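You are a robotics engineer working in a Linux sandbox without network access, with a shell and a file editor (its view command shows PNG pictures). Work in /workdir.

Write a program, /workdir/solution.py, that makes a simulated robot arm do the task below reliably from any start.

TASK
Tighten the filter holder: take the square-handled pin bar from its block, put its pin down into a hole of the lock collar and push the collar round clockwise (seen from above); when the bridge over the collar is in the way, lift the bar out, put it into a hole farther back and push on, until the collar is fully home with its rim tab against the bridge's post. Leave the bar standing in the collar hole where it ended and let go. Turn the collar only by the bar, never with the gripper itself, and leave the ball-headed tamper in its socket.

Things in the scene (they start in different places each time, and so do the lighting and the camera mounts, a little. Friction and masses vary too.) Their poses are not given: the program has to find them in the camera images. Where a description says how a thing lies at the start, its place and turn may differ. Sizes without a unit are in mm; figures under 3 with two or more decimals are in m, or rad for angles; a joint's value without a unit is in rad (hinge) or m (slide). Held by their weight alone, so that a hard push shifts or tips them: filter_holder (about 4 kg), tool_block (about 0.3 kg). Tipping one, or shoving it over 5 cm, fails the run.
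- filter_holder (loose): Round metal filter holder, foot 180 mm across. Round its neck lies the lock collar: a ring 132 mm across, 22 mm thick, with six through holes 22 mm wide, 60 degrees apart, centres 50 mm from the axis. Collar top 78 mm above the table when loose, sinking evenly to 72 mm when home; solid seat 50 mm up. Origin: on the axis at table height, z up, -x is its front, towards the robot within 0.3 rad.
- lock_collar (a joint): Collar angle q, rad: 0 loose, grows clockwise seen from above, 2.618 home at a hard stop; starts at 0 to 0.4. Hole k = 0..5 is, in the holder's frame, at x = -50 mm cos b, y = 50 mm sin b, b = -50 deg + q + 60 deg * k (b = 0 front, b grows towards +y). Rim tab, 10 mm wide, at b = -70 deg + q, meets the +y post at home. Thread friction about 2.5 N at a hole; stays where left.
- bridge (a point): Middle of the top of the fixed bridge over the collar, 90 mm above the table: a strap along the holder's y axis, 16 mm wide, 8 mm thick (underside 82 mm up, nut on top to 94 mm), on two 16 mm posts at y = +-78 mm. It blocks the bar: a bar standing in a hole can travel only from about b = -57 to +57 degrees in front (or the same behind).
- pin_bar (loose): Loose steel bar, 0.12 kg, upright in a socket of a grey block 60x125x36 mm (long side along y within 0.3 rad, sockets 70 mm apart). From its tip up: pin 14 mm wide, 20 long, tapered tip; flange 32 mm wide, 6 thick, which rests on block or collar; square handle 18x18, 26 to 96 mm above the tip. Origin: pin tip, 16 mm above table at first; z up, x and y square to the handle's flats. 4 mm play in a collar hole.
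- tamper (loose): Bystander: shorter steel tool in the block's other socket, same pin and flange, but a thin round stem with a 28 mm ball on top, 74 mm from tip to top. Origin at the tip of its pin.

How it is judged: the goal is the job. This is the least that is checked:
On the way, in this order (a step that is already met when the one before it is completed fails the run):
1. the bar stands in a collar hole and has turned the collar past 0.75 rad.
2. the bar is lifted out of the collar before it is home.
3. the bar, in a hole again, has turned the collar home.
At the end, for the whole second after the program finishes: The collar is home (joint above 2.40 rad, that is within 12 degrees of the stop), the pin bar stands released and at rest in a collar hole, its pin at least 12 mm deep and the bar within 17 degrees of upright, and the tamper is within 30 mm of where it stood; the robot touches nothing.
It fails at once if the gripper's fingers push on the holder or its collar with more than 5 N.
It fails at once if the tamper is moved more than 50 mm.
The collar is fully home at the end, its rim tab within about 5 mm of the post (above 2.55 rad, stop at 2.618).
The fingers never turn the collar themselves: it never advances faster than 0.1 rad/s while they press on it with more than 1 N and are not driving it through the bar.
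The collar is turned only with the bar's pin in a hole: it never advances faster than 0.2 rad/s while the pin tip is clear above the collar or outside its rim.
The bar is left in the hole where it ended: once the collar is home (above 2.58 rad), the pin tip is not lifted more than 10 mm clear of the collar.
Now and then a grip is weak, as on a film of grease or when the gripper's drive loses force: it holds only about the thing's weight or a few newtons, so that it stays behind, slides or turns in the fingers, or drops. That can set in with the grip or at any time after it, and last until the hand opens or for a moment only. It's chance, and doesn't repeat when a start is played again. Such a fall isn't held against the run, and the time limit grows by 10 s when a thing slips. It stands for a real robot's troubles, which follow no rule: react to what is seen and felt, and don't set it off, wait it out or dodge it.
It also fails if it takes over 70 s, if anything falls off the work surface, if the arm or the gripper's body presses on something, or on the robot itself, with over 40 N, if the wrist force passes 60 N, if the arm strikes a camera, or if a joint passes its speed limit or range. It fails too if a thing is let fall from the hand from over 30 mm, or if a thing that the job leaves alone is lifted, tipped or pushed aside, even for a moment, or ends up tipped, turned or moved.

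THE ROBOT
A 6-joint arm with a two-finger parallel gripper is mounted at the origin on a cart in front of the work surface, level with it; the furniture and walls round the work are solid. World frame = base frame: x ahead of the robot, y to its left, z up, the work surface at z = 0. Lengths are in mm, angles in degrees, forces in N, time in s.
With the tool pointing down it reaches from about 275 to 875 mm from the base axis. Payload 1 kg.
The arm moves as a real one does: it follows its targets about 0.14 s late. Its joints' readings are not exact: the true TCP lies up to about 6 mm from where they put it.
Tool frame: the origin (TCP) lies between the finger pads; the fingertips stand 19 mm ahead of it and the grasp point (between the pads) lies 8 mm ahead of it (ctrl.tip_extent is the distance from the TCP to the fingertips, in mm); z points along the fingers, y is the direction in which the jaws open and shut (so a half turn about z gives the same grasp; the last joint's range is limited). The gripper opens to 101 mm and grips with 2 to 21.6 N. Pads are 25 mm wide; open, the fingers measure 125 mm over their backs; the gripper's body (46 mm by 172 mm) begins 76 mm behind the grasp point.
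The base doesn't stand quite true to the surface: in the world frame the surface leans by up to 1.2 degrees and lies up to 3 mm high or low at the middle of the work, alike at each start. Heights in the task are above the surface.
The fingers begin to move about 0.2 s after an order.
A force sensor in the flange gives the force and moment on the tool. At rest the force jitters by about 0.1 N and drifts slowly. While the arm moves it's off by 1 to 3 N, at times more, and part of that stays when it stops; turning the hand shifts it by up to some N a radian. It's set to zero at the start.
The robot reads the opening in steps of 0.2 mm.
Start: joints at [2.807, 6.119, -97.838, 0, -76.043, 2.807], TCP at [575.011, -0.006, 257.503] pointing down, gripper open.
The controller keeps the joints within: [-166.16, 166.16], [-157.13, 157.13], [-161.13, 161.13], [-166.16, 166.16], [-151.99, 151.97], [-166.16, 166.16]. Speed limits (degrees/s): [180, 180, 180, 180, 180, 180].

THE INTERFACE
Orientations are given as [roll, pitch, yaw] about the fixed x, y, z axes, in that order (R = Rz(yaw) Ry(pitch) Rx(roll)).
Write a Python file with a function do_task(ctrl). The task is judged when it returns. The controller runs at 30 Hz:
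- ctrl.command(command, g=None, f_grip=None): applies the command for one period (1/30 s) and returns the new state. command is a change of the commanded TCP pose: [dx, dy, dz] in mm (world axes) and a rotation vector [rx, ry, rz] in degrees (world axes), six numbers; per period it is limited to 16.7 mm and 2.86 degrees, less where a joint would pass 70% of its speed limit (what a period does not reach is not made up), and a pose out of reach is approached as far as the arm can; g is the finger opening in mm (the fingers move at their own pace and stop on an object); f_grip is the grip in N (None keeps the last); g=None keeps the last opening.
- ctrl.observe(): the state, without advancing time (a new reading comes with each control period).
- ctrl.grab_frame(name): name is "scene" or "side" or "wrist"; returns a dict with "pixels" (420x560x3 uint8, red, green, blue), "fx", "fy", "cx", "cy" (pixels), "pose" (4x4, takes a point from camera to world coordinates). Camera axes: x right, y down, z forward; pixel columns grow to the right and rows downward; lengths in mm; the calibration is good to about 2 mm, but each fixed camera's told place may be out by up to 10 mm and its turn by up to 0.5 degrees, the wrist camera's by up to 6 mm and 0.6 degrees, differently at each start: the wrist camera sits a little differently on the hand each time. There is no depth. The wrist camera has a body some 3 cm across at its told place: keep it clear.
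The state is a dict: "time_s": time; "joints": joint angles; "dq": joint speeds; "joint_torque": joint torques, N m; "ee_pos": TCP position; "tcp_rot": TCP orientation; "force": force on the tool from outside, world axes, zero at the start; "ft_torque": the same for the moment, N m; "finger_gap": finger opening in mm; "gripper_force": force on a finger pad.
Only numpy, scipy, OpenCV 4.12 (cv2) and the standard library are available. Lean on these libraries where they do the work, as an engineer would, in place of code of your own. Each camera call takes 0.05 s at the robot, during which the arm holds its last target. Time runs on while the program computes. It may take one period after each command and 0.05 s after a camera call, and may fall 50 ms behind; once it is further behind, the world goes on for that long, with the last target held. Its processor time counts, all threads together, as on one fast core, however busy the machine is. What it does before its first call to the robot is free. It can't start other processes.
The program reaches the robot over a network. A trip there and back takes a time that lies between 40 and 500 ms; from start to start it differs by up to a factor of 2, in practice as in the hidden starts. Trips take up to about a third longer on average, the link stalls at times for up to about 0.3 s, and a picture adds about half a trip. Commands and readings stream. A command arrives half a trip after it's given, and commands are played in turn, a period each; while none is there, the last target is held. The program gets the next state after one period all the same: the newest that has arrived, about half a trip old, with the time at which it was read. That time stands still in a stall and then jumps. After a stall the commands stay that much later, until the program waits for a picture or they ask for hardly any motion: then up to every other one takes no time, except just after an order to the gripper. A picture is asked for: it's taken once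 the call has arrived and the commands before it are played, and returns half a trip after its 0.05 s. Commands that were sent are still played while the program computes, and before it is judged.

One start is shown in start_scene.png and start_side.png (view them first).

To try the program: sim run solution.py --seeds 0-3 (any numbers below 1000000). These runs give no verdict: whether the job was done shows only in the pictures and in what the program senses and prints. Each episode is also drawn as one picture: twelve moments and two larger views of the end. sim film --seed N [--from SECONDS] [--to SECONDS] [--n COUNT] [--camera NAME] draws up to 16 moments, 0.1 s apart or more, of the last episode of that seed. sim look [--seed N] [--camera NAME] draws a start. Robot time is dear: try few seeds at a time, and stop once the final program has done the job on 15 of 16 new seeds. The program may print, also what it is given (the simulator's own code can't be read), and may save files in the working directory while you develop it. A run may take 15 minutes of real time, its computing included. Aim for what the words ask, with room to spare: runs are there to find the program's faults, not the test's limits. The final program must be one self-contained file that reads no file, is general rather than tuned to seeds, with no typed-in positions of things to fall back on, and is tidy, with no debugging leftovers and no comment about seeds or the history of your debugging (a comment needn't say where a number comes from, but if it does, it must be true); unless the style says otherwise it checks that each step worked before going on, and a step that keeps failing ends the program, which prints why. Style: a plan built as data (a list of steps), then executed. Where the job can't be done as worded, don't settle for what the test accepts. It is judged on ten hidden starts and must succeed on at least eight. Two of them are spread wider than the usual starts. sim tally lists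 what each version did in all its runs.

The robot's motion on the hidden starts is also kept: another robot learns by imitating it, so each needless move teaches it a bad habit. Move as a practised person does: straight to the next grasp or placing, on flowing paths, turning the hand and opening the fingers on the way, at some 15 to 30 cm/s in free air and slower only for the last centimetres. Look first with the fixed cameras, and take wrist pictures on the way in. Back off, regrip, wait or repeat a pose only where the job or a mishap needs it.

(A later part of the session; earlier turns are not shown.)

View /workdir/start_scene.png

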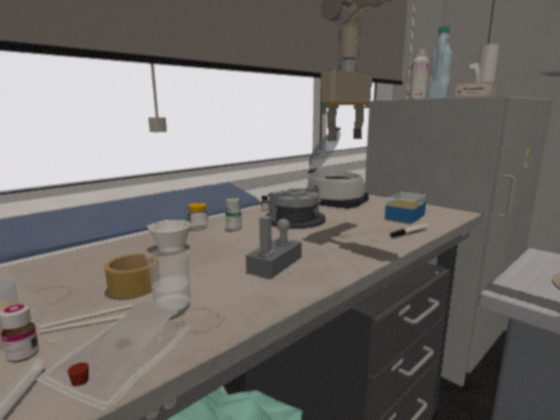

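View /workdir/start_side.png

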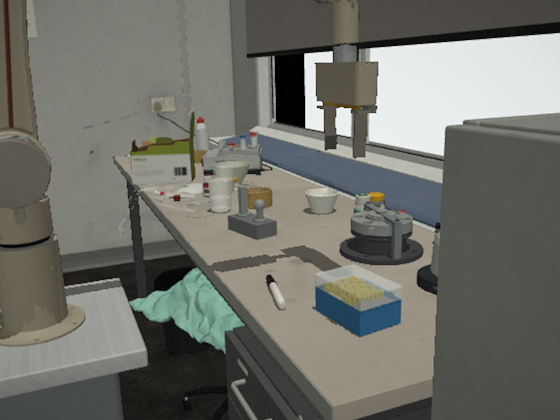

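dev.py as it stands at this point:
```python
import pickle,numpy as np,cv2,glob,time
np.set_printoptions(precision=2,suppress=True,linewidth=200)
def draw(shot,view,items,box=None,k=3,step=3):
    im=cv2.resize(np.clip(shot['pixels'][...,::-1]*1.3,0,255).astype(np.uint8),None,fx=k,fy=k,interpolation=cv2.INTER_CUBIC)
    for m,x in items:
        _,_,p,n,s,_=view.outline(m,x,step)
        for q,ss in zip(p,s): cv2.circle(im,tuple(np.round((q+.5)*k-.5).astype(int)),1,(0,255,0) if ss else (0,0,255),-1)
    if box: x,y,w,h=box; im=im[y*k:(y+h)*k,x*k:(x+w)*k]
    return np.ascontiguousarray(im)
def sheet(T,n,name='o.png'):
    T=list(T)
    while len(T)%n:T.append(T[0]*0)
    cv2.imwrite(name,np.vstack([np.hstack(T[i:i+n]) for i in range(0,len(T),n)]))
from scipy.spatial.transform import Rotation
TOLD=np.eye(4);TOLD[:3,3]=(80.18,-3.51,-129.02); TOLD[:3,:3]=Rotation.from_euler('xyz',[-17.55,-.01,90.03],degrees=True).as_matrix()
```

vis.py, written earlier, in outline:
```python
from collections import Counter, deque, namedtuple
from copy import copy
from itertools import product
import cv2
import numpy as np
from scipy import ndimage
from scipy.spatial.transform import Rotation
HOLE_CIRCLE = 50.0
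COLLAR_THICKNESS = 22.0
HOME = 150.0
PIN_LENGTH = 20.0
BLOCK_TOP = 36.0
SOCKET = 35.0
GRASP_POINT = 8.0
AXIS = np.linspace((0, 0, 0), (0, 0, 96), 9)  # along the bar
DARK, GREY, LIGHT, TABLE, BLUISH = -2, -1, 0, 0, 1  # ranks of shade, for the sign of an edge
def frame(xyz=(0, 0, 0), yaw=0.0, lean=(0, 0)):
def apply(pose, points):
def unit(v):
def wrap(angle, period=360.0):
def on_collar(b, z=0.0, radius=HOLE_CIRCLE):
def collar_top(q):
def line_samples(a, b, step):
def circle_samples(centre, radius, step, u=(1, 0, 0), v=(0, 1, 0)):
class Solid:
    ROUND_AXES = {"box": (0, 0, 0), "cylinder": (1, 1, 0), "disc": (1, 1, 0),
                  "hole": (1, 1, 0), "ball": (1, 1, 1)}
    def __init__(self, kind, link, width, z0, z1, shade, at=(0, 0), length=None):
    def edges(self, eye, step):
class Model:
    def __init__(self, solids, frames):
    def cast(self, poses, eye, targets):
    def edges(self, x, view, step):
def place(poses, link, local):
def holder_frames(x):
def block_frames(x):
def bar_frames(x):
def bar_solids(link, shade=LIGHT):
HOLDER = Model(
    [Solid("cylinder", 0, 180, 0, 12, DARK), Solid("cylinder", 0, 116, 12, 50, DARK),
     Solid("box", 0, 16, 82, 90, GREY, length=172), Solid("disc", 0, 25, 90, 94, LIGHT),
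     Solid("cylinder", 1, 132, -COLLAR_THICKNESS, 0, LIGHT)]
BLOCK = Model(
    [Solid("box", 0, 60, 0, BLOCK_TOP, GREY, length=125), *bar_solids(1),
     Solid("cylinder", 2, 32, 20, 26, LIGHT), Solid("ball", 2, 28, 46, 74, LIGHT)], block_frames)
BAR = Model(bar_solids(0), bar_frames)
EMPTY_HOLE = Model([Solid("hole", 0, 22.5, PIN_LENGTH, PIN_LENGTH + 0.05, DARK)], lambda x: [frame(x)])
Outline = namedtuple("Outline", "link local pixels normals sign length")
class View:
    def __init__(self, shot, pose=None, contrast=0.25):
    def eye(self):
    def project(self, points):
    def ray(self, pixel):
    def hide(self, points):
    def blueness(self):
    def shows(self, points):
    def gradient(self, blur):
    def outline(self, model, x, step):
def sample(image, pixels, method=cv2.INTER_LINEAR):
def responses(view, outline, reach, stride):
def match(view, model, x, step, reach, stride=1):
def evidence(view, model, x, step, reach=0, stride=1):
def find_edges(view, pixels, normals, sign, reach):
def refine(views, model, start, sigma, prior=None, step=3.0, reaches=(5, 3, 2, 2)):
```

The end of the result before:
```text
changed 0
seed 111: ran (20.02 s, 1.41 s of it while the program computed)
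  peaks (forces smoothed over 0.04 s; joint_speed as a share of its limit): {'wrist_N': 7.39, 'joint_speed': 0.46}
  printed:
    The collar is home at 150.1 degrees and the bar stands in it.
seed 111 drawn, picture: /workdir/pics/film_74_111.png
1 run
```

```bash
cd /workdir && md5sum solution.py && sim run solution.py --seeds 200-207 2>&1 | grep -v printed:
```

View /workdir/pics/film_74_111.png

```text
d1a2c50c8c3e21eeabc7a62438173c89  solution.py
seed 200: ran (19.46 s, 1.39 s of it while the program computed)
  peaks (forces smoothed over 0.04 s; joint_speed as a share of its limit): {'wrist_N': 6.72, 'joint_speed': 0.46}
    The collar is home at 150.1 degrees and the bar stands in it.
seed 201: ran (19.46 s, 1.6 s of it while the program computed)
  peaks (forces smoothed over 0.04 s; joint_speed as a share of its limit): {'wrist_N': 6.81, 'joint_speed': 0.46}
    The collar is home at 150.2 degrees and the bar stands in it.
seed 202: ran (18.63 s, 1.4 s of it while the program computed)
  peaks (forces smoothed over 0.04 s; joint_speed as a share of its limit): {'wrist_N': 7.35, 'joint_speed': 0.46}
    The collar is home at 150.1 degrees and the bar stands in it.
seed 203: ran (20.73 s, 1.59 s of it while the program computed)
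  peaks (forces smoothed over 0.04 s; joint_speed as a share of its limit): {'wrist_N': 6.92, 'joint_speed': 0.45}
    The collar is home at 150.3 degrees and the bar stands in it.
seed 204: ran (20.34 s, 1.46 s of it while the program computed)
  peaks (forces smoothed over 0.04 s; joint_speed as a share of its limit): {'wrist_N': 7.1, 'joint_speed': 0.46}
    The collar is home at 150.2 degrees and the bar stands in it.
seed 205: ran (19.37 s, 1.43 s of it while the program computed)
  peaks (forces smoothed over 0.04 s; joint_speed as a share of its limit): {'wrist_N': 6.72, 'joint_speed': 0.46}
    The collar is home at 150.2 degrees and the bar stands in it.
seed 206: ran (19.57 s, 1.49 s of it while the program computed)
  peaks (forces smoothed over 0.04 s; joint_speed as a share of its limit): {'wrist_N': 5.71, 'joint_speed': 0.44}
    The collar is home at 150.0 degrees and the bar stands in it.
seed 207: ran (19.53 s, 1.36 s of it while the program computed)
  peaks (forces smoothed over 0.04 s; joint_speed as a share of its limit): {'wrist_N': 6.25, 'joint_speed': 0.46}
    The collar is home at 149.9 degrees and the bar stands in it.
seed 200 drawn, picture: /workdir/pics/film_82_200.png
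seed 201 drawn, picture: /workdir/pics/film_82_201.png
seed 202 drawn, picture: /workdir/pics/film_82_202.png
seed 203 drawn, picture: /workdir/pics/film_82_203.png
seed 204 drawn, picture: /workdir/pics/film_82_204.png
seed 205 drawn, picture: /workdir/pics/film_82_205.png
seed 206 drawn, picture: /workdir/pics/film_82_206.png
seed 207 drawn, picture: /workdir/pics/film_82_207.png
8 run
```

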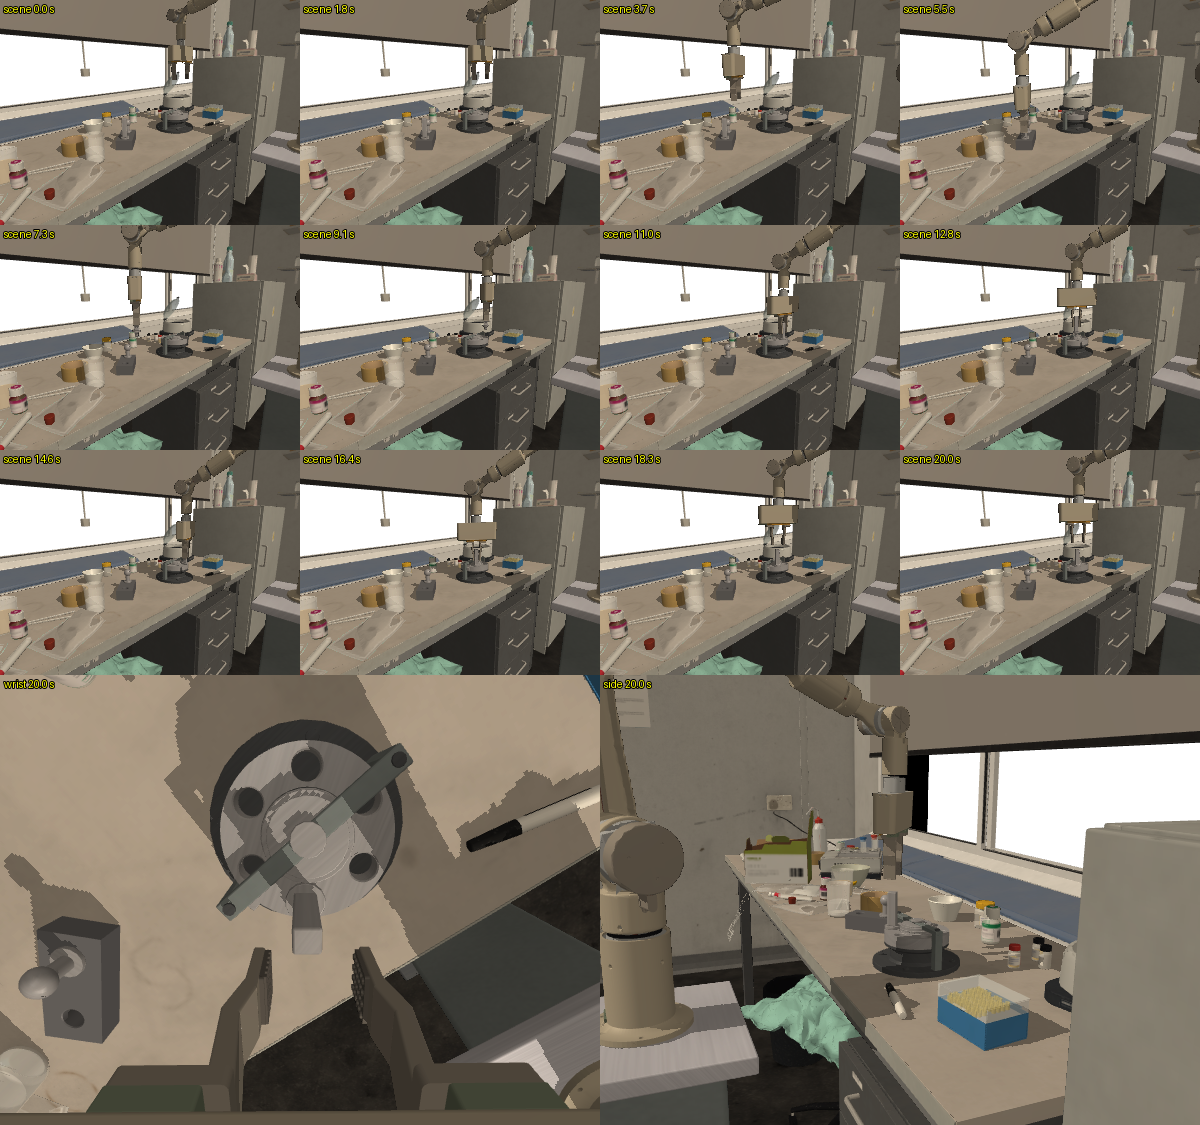

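```bash
cd /workdir && sim run solution.py --seeds 208-215 2>&1 | grep -v printed: ; python3 - <<'E'
import cv2,glob,numpy as np
for name,rng in (('o.png',range(200,208)),('o2.png',range(208,216))):
    T=[]
    for s in rng:
        im=cv2.imread(sorted(glob.glob(f'pics/film_*_{s}.png'))[-1])[675:,:600].copy()
        cv2.putText(im,str(s),(520,25),0,.8,(0,255,255),2); T.append(cv2.resize(im,(500,375)))
    cv2.imwrite(name,np.vstack([np.hstack(T[:4]),np.hstack(T[4:])]))
E
```

View /workdir/o.png

View /workdir/o2.png

```text
seed 208: ran (20.07 s, 1.43 s of it while the program computed)
  peaks (forces smoothed over 0.04 s; joint_speed as a share of its limit): {'wrist_N': 6.34, 'joint_speed': 0.45}
    The collar is home at 150.2 degrees and the bar stands in it.
seed 209: ran (24.73 s, 3.05 s of it while the program computed)
  peaks (forces smoothed over 0.04 s; joint_speed as a share of its limit): {'wrist_N': 6.2, 'joint_speed': 0.44}
    The collar is home at 150.0 degrees and the bar stands in it.
seed 210: ran (21.97 s, 1.52 s of it while the program computed)
  peaks (forces smoothed over 0.04 s; joint_speed as a share of its limit): {'wrist_N': 6.13, 'joint_speed': 0.45}
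    The collar is home at 150.0 degrees and the bar stands in it.
seed 211: ran (18.87 s, 1.36 s of it while the program computed)
  peaks (forces smoothed over 0.04 s; joint_speed as a share of its limit): {'wrist_N': 6.5, 'joint_speed': 0.45}
    The collar is home at 150.0 degrees and the bar stands in it.
seed 212: ran (19.94 s, 1.43 s of it while the program computed)
  peaks (forces smoothed over 0.04 s; joint_speed as a share of its limit): {'wrist_N': 6.38, 'joint_speed': 0.46}
    The collar is home at 149.9 degrees and the bar stands in it.
seed 213: ran (19.55 s, 1.51 s of it while the program computed)
  peaks (forces smoothed over 0.04 s; joint_speed as a share of its limit): {'wrist_N': 6.74, 'joint_speed': 0.45}
    The collar is home at 150.1 degrees and the bar stands in it.
seed 214: ran (19.82 s, 1.47 s of it while the program computed)
  peaks (forces smoothed over 0.04 s; joint_speed as a share of its limit): {'wrist_N': 6.36, 'joint_speed': 0.55}
    The collar is home at 150.0 degrees and the bar stands in it.
seed 215: ran (7.02 s, 1.2 s of it while the program computed)
  peaks (forces smoothed over 0.04 s; joint_speed as a share of its limit): {'wrist_N': 1.07, 'joint_speed': 0.21}
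    look at the bar: the bar is not where it was expected
    look at the bar: the bar is not where it was expected
    look at the bar: the bar is not where it was expected
    look at the bar: the bar is not where it was expected
    Giving up: the step 'look at the bar' keeps failing.
seed 208 drawn, picture: /workdir/pics/film_90_208.png
seed 209 drawn, picture: /workdir/pics/film_90_209.png
seed 210 drawn, picture: /workdir/pics/film_90_210.png
seed 211 drawn, picture: /workdir/pics/film_90_211.png
seed 212 drawn, picture: /workdir/pics/film_90_212.png
seed 213 drawn, picture: /workdir/pics/film_90_213.png
seed 214 drawn, picture: /workdir/pics/film_90_214.png
seed 215 drawn, picture: /workdir/pics/film_90_215.png
8 run
```

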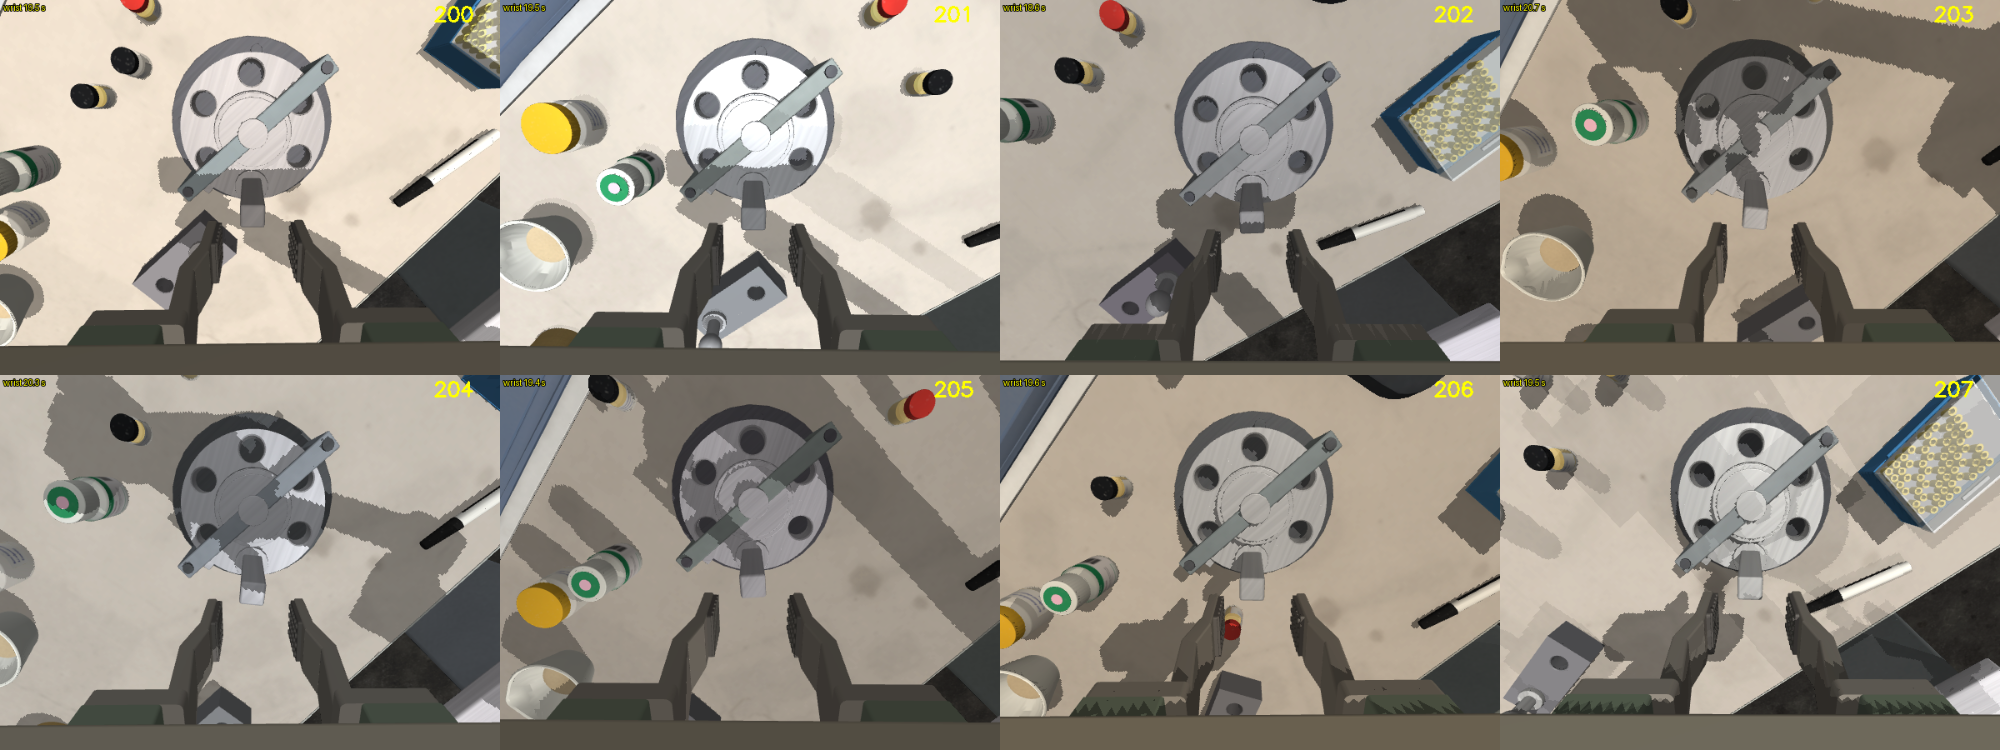

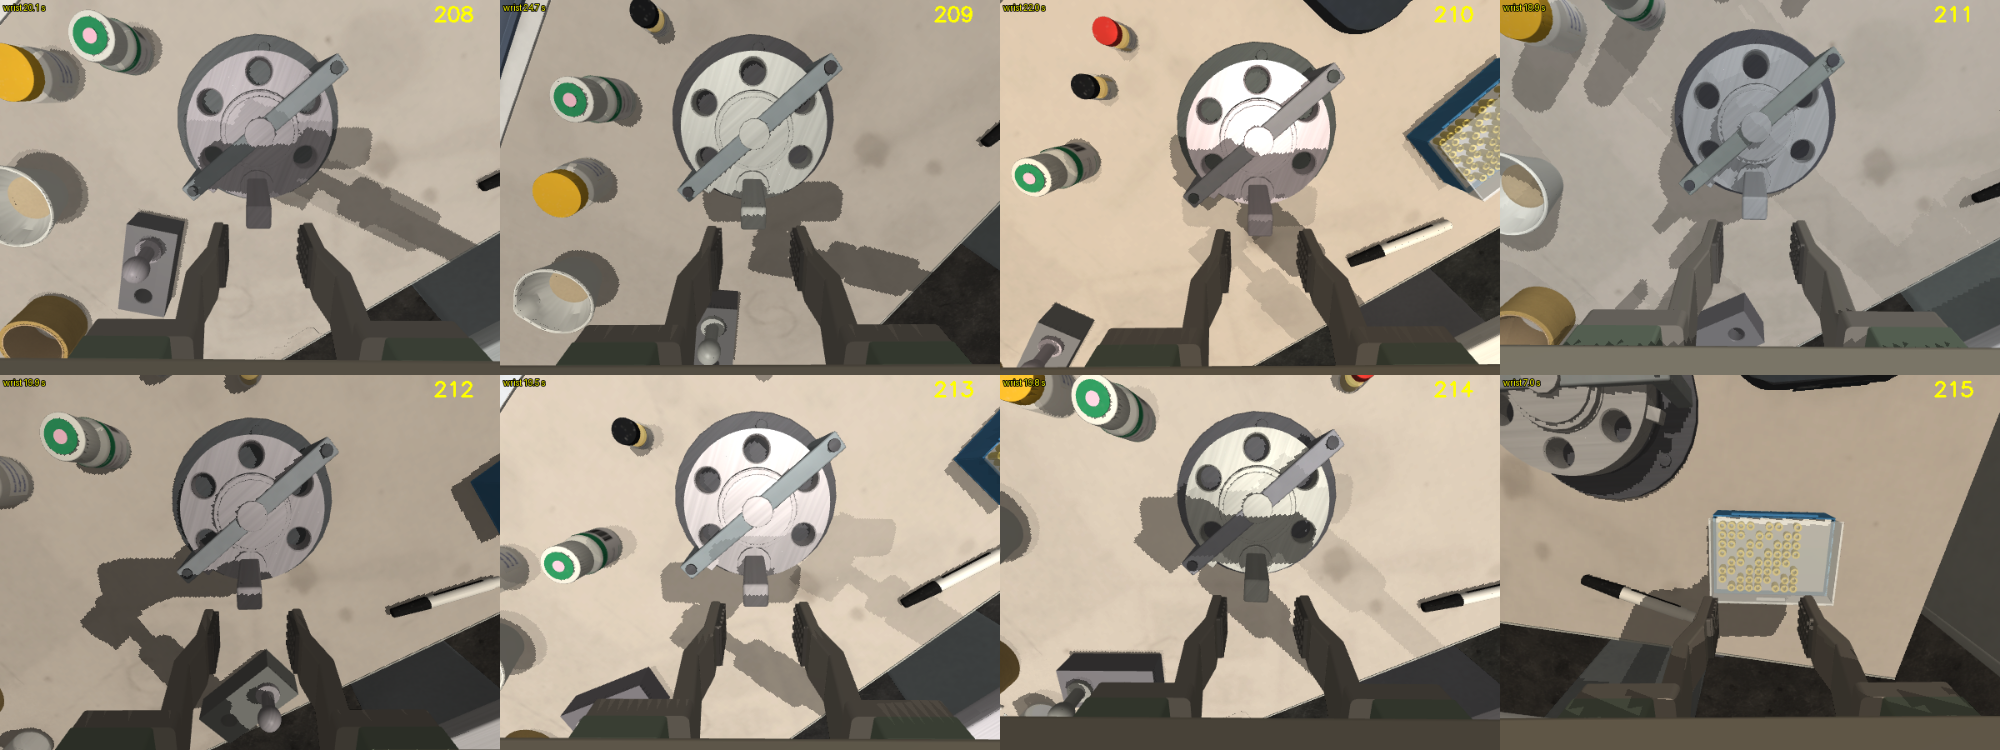

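```bash
cd /workdir && sim look --seed 215 --camera scene; sim look --seed 215 --camera side; sim tally | tail -25; md5sum solution.py; grep -nE 'log\(|seed|open\(' solution.py
```

View /workdir/pics/film_90_215.png

View /workdir/pics/film_90_209.png

```text
picture: /workdir/pics/look_1.png
picture: /workdir/pics/look_2.png
versions 1-12: 45 runs
version 13, run.py: 1 runs, on seeds 21; peak wrist force 6 N, highest fall 0 mm, largest shift of a thing to be left alone 0 mm
version 14, run.py: 2 runs, on seeds 22-23; peak wrist force 32 N, highest fall 105 mm, largest shift of a thing to be left alone 0 mm
version 15, run.py: 1 runs, on seeds 24; peak wrist force 7 N, highest fall 97 mm, largest shift of a thing to be left alone 6 mm
version 16, run.py: 1 runs, on seeds 25; peak wrist force 7 N, highest fall 0 mm, largest shift of a thing to be left alone 0 mm
version 17, run.py: 1 runs, on seeds 20; peak wrist force 7 N, highest fall 0 mm, largest shift of a thing to be left alone 2 mm
version 18, run.py: 2 runs, on seeds 23,26; peak wrist force 25 N, highest fall 23 mm, largest shift of a thing to be left alone 5 mm
version 19, run.py: 1 runs, on seeds 27; peak wrist force 3 N, highest fall 47 mm, largest shift of a thing to be left alone 0 mm
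version 20, run.py: 2 runs, on seeds 23,28; peak wrist force 25 N, highest fall 11 mm, largest shift of a thing to be left alone 0 mm
version 21, run.py: 1 runs, on seeds 29; peak wrist force 2 N, highest fall 82 mm, largest shift of a thing to be left alone 0 mm
version 22, solution.py: 8 runs, on seeds 100-107; peak wrist force 7 N, highest fall 0 mm, largest shift of a thing to be left alone 1 mm
version 23, solution.py: 8 runs, on seeds 108-115; peak wrist force 7 N, highest fall 0 mm, largest shift of a thing to be left alone 1 mm
version 24, solution.py as it stands: 17 runs, on seeds 111,200-215; peak wrist force 7 N, highest fall 0 mm, largest shift of a thing to be left alone 2 mm
d1a2c50c8c3e21eeabc7a62438173c89  solution.py
251:            image = cv2.GaussianBlur(np.log(self.grey + 10), (0, 0), blur) * np.hypot(blur, 1) * 2.5
358:        image = np.log(cv2.GaussianBlur(view.grey, (0, 0), 2) + 10)
664:    def open(self, opening):
890:            arm.open(OPENING)
906:                arm.open(36)
957:        self.arm.open(opening)
```

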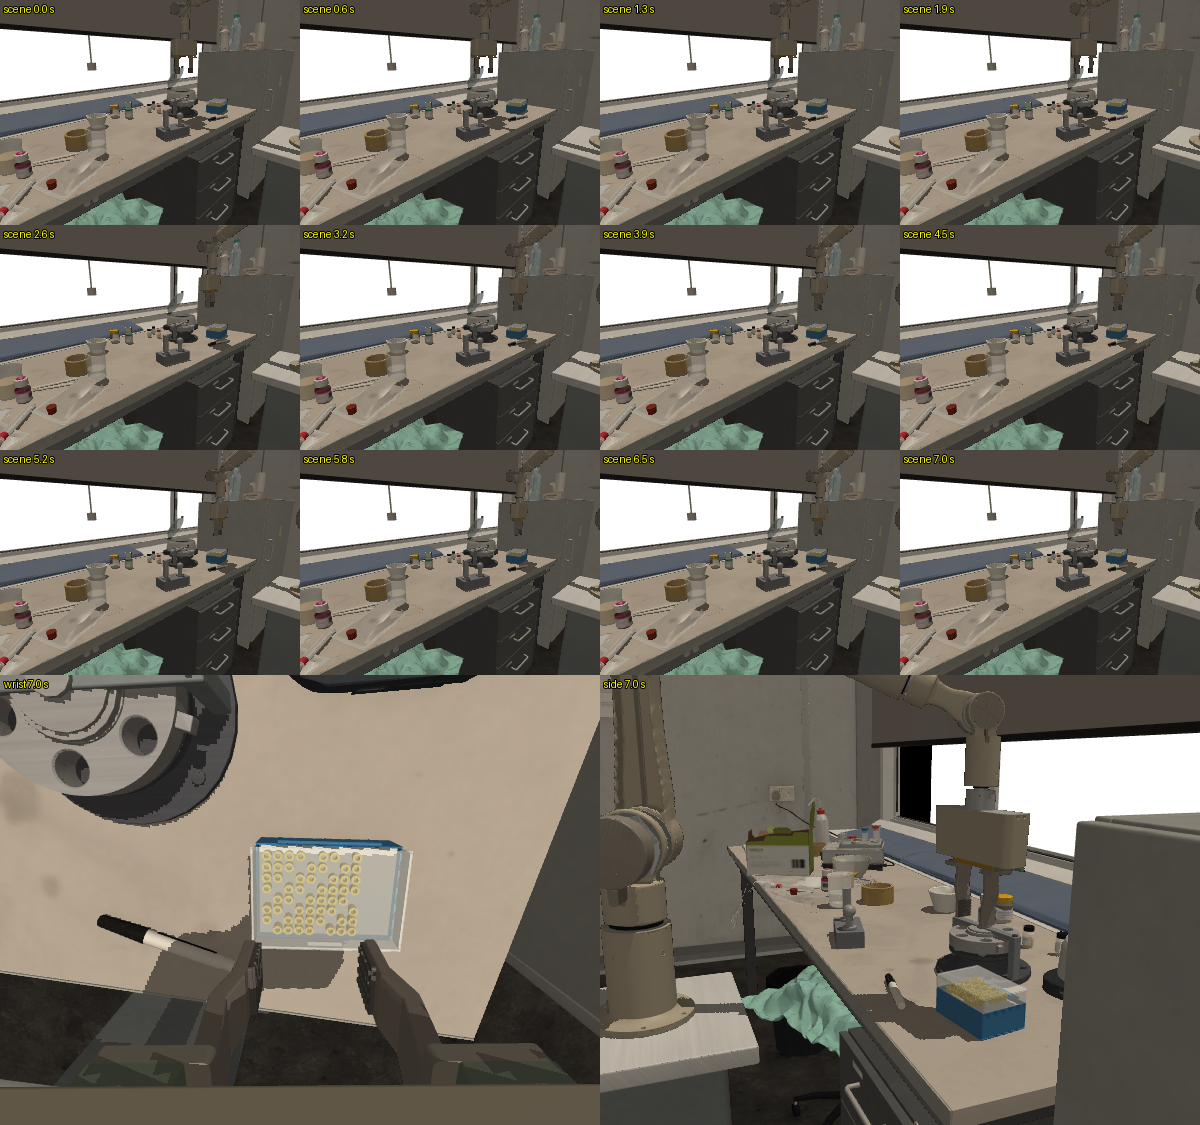

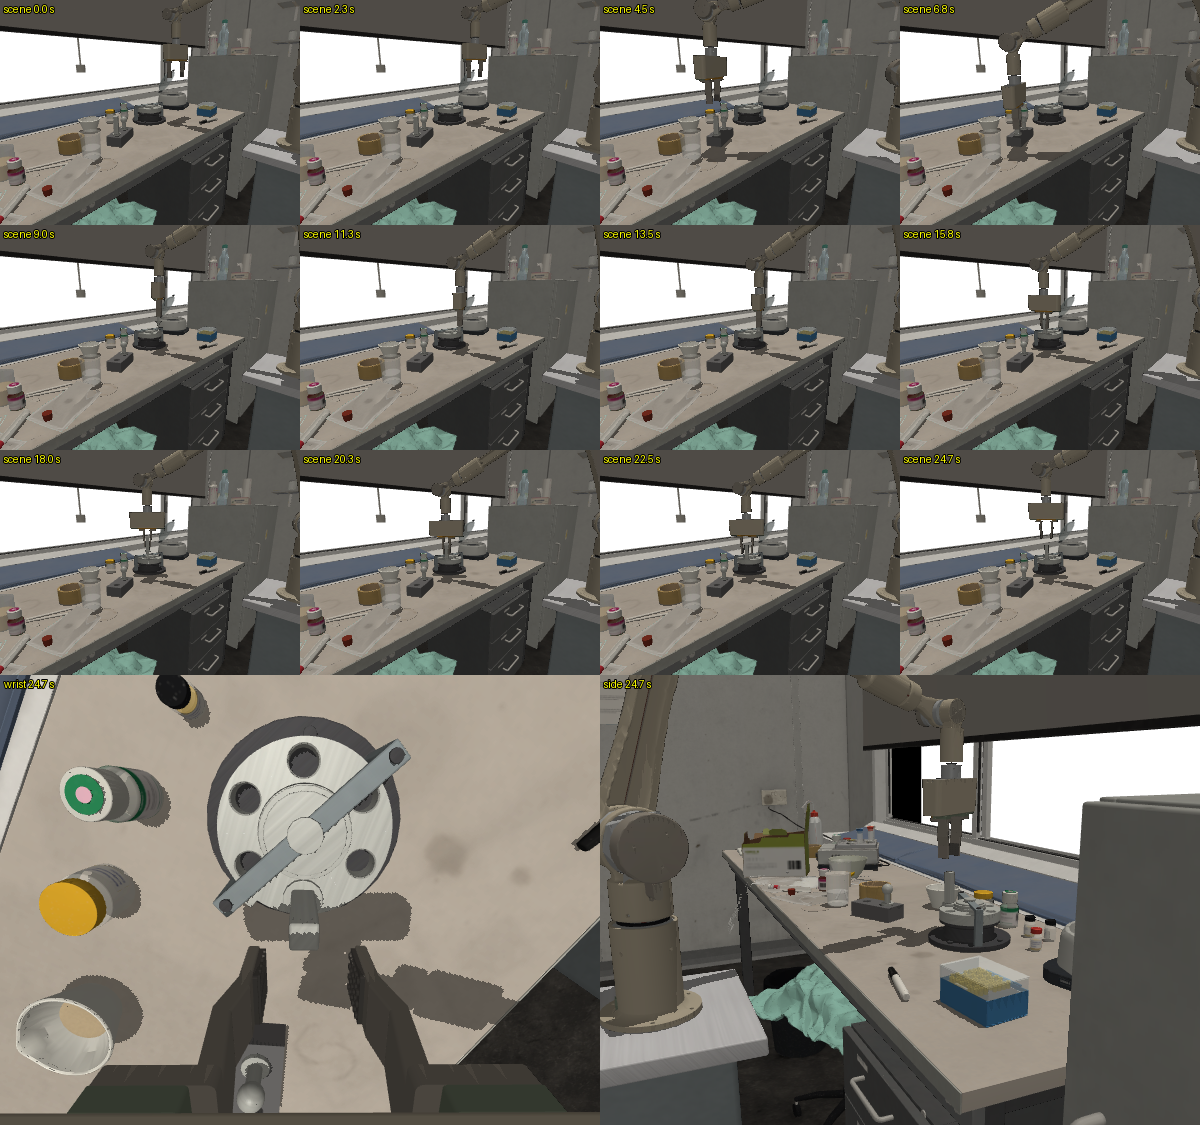

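```bash
cd /workdir && OMP_NUM_THREADS=1 python3 - <<'E'
from dev import *
import vis
from scipy.spatial.transform import Rotation as R
sh=[]
sift=cv2.SIFT_create(contrastThreshold=0.01)
for cam,f in (('scene','pics/look_1.png'),('side','pics/look_2.png')):
    im=cv2.imread(f)[...,::-1]; print(im.shape); im=np.ascontiguousarray(cv2.resize(im,(560,420),interpolation=cv2.INTER_AREA))
    k1,d1=sift.detectAndCompute(cv2.cvtColor(im,cv2.COLOR_RGB2GRAY),None)
    best=None
    for p in glob.glob('d/[sp]*.pkl'):
        s=pickle.load(open(p,'rb'))[cam]
        k2,d2=sift.detectAndCompute(cv2.cvtColor(s['pixels'],cv2.COLOR_RGB2GRAY),None)
        m=[a for a,b in cv2.BFMatcher().knnMatch(d1,d2,k=2) if a.distance<.7*b.distance]
        if len(m)<10: continue
        A=np.array([k1[a.queryIdx].pt for a in m]);B=np.array([k2[a.trainIdx].pt for a in m])
        _,inl=cv2.findHomography(A,B,cv2.RANSAC,1.5); inl=inl.ravel()>0
        ray=lambda P:vis.unit(np.c_[(P-[s['cx'],s['cy']])/s['fx'],np.ones(len(P))])
        r,e=R.align_vectors(ray(B[inl]),ray(A[inl])); e=e/np.sqrt(inl.sum())*s['fx']
        if inl.sum()>30 and(best is None or e<best[0]):
            P=np.array(s['pose']);P[:3,:3]=P[:3,:3]@r.as_matrix();best=(e,dict(s,pixels=im,pose=P))
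    print(cam,best[0]);sh.append(best[1])
v=[vis.View(s) for s in sh]
for p in vis.dark_spots(v,(60,105),25,10): print('holder spot',p,vis.best_match(v,vis.HOLDER,[[*p,0,12,0,0]],14,16,2))
h,hs=vis.spot_holder(v);print(h,hs)
print(np.array(vis.dark_spots(v,(30,80),18,12)));print(vis.spot_block(v,h))
E
```

```text
(420, 560, 3)
scene 1.3416088446199204
(420, 560, 3)
side 0.9514216674376764
holder spot [610.  20.   0.] (array([598.18,   1.14,   0.  ,   0.  ,  12.  ,   0.  ,   0.  ]), 0.25675036747640556)
holder spot [482.  60.   0.] (array([534.57,  23.43,   0.  ,   0.  ,  12.  ,   0.  ,   0.  ]), 0.12254463024693957)
holder spot [650. -52.   0.] (array([606.98, -36.36,  -0.  ,   0.  ,  12.  ,   0.  ,   0.  ]), 0.22206405168268772)
holder spot [250. 116.   0.] (array([273.13, 122.66,   0.  ,   0.  ,  12.  ,   0.  ,   0.  ]), 0.10300901839408874)
holder spot [442. 276.   0.] (array([464.71, 250.26,   0.  ,   0.  ,  12.  ,   0.  ,   0.  ]), 0.12493322990145589)
holder spot [266. 516.   0.] (array([269.06, 437.51,  -0.  ,   0.  ,  12.  ,   0.  ,   0.  ]), 0.08071611043852867)
holder spot [ 498. -124.    0.] (array([ 485.7, -156.9,    0. ,    0. ,   12. ,    0. ,    0. ]), 0.1898793402052822)
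holder spot [714. 460.   0.] (array([742.06, 492.61,   0.  ,   0.  ,  12.  ,   0.  ,   0.  ]), 0.13470339165577894)
holder spot [ 842. -228.    0.] (array([ 924.05, -311.46,    0.  ,    0.  ,   12.  ,    0.  ,    0.  ]), 0.09111859391521407)
holder spot [ 714. -412.    0.] (array([ 537.3 , -228.08,   -0.  ,    0.  ,   12.  ,    0.  ,    0.  ]), 0.07756175682875234)
[598.23  -1.87   0.    20.    12.     0.     0.  ] 0.28586920634613044
[[ 426.  300.    0.]
 [ 634.    4.    0.]
 [ 610.   52.    0.]
 [ 450.   68.    0.]
 [ 442. -148.    0.]
 [ 682. -116.    0.]
 [ 570. -300.    0.]
 [ 258.  100.    0.]
 [ 706.  452.    0.]
 [ 450. -228.    0.]
 [ 250.  548.    0.]
 [ 450.  572.    0.]]
[(array([411.15, 275.08,   0.  , -15.  ,   1.  ]), 0.40611957223992096), (array([ 483.23, -221.83,    0.  ,   10.  ,    1.  ]), 0.22076062926835585), (array([ 484.13, -230.  ,   -0.  ,  -15.  ,   -1.  ]), 0.20288716303678153)]
```

```bash
cd /workdir && cat > pert.py <<'E'
from dev import *
import vis
from scipy.spatial.transform import Rotation as R
from multiprocessing import Pool
sh=[]
sift=cv2.SIFT_create(contrastThreshold=0.01)
for cam,f in (('scene','pics/look_1.png'),('side','pics/look_2.png')):
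    im=np.ascontiguousarray(cv2.imread(f)[...,::-1])
    k1,d1=sift.detectAndCompute(cv2.cvtColor(im,cv2.COLOR_RGB2GRAY),None); best=None
    for p in sorted(glob.glob('d/[sp]*.pkl')):
        s=pickle.load(open(p,'rb'))[cam]
        k2,d2=sift.detectAndCompute(cv2.cvtColor(s['pixels'],cv2.COLOR_RGB2GRAY),None)
        m=[a for a,b in cv2.BFMatcher().knnMatch(d1,d2,k=2) if a.distance<.7*b.distance]
        if len(m)<10: continue
        A=np.array([k1[a.queryIdx].pt for a in m]);B=np.array([k2[a.trainIdx].pt for a in m])
        _,inl=cv2.findHomography(A,B,cv2.RANSAC,1.5); inl=inl.ravel()>0
        ray=lambda P:vis.unit(np.c_[(P-[s['cx'],s['cy']])/s['fx'],np.ones(len(P))])
        r,e=R.align_vectors(ray(B[inl]),ray(A[inl])); e=e/np.sqrt(inl.sum())*s['fx']
        if inl.sum()>30 and(best is None or e<best[0]):
            P=np.array(s['pose']);P[:3,:3]=P[:3,:3]@r.as_matrix();best=(e,dict(s,pixels=im,pose=P))
    sh.append(best[1])
def f(i):
    g=np.random.default_rng(i);v=[]
    for s in sh:
        P=s['pose'].copy();P[:3,3]+=vis.unit(g.normal(size=3))*10;P[:3,:3]=R.from_rotvec(vis.unit(g.normal(size=3))*.5,degrees=True).as_matrix()@P[:3,:3]
        v.append(vis.View(s,P))
    h,hs=vis.spot_holder(v);b=vis.spot_block(v,h)
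    sp=[p for p in vis.dark_spots(v,(30,80),18,12) if np.linalg.norm(p-[411,275,0])<80]
    return f'{h[:4]} {hs:.2f} spots {[p[:2] for p in sp]} -> {b[0][0]} {b[0][1]:.2f}'
for i in range(24): print(f(i))
E
OMP_NUM_THREADS=1 python3 pert.py
```

```text
[600.5  -12.12   0.    10.  ] 0.28 spots [array([434., 268.])] -> [419.21 264.97   0.   -15.     1.  ] 0.39
[592.52  21.24   0.    20.  ] 0.29 spots [array([426., 316.])] -> [400.91 297.62   0.   -15.     1.  ] 0.40
[591.28  -1.5    0.    20.  ] 0.29 spots [array([418., 292.])] -> [406.89 275.4    0.   -15.     1.  ] 0.41
[592.11   1.75   0.    20.  ] 0.29 spots [array([426., 292.])] -> [406.15 276.21   0.   -15.     1.  ] 0.41
[585.06  -3.16   0.    20.  ] 0.28 spots [array([418., 276.])] -> [414.63 266.52   0.   -15.     1.  ] 0.33
[632.18  37.89  -0.    10.  ] 0.20 spots [array([426., 316.])] -> [ 458.75 -191.31    0.     10.      1.  ] 0.25
[609.41   7.15   0.    20.  ] 0.30 spots [array([434., 324.])] -> [ 473.31 -172.64    0.     10.      1.  ] 0.25
[589.32  -3.17   0.    20.  ] 0.29 spots [array([410., 276.])] -> [406.46 278.28  -0.   -15.     1.  ] 0.41
[590.58   4.16   0.    20.  ] 0.30 spots [array([426., 316.])] -> [402.78 284.72   0.   -15.     1.  ] 0.40
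[594.57  -6.35   0.    20.  ] 0.28 spots [array([418., 276.])] -> [409.53 274.56  -0.   -15.     1.  ] 0.38
[600.8 -16.7   0.   20. ] 0.26 spots [array([434., 300.])] -> [419.32 266.74   0.   -10.     1.  ] 0.39
[596.77 -15.18   0.    10.  ] 0.28 spots [array([434., 284.])] -> [417.16 266.11   0.   -15.     1.  ] 0.40
[595.88   3.15   0.    20.  ] 0.30 spots [array([426., 308.])] -> [406.28 284.45   0.   -15.     1.  ] 0.41
[601.81 -11.68   0.    10.  ] 0.28 spots [array([434., 300.])] -> [422.1  266.49   0.   -10.     1.  ] 0.39
[598.8   -2.62   0.    20.  ] 0.29 spots [array([426., 300.])] -> [412.02 278.09   0.   -15.     1.  ] 0.40
[588.66  -0.7    0.    20.  ] 0.29 spots [array([426., 308.])] -> [405.13 276.78   0.   -10.     1.  ] 0.39
[596.47 -27.     0.    10.  ] 0.29 spots [array([426., 252.])] -> [419.94 258.29  -0.   -15.     1.  ] 0.40
[599.27   3.38   0.    20.  ] 0.28 spots [array([426., 292.])] -> [410.72 284.97   0.   -15.     1.  ] 0.41
[641.78  74.19  -0.    10.  ] 0.21 spots [array([426., 308.])] -> [405.19 276.18   0.   -15.     1.  ] 0.34
[610.63  11.52   0.    20.  ] 0.26 spots [array([434., 308.])] -> [ 483.4 -244.6   -0.   -25.    -1. ] 0.20
[594.06  -1.72   0.    20.  ] 0.29 spots [array([426., 300.])] -> [405.53 278.83   0.   -15.     1.  ] 0.40
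[592.11   3.89   0.    20.  ] 0.30 spots [array([418., 300.])] -> [403.54 294.25   0.   -15.     1.  ] 0.39
[580.98 -14.07   0.    10.  ] 0.28 spots [array([410., 284.])] -> [403.04 268.11  -0.   -10.     1.  ] 0.40
[598.29  -8.61   0.    10.  ] 0.26 spots [array([442., 316.])] -> [419.62 281.23   0.   -15.     1.  ] 0.39
```

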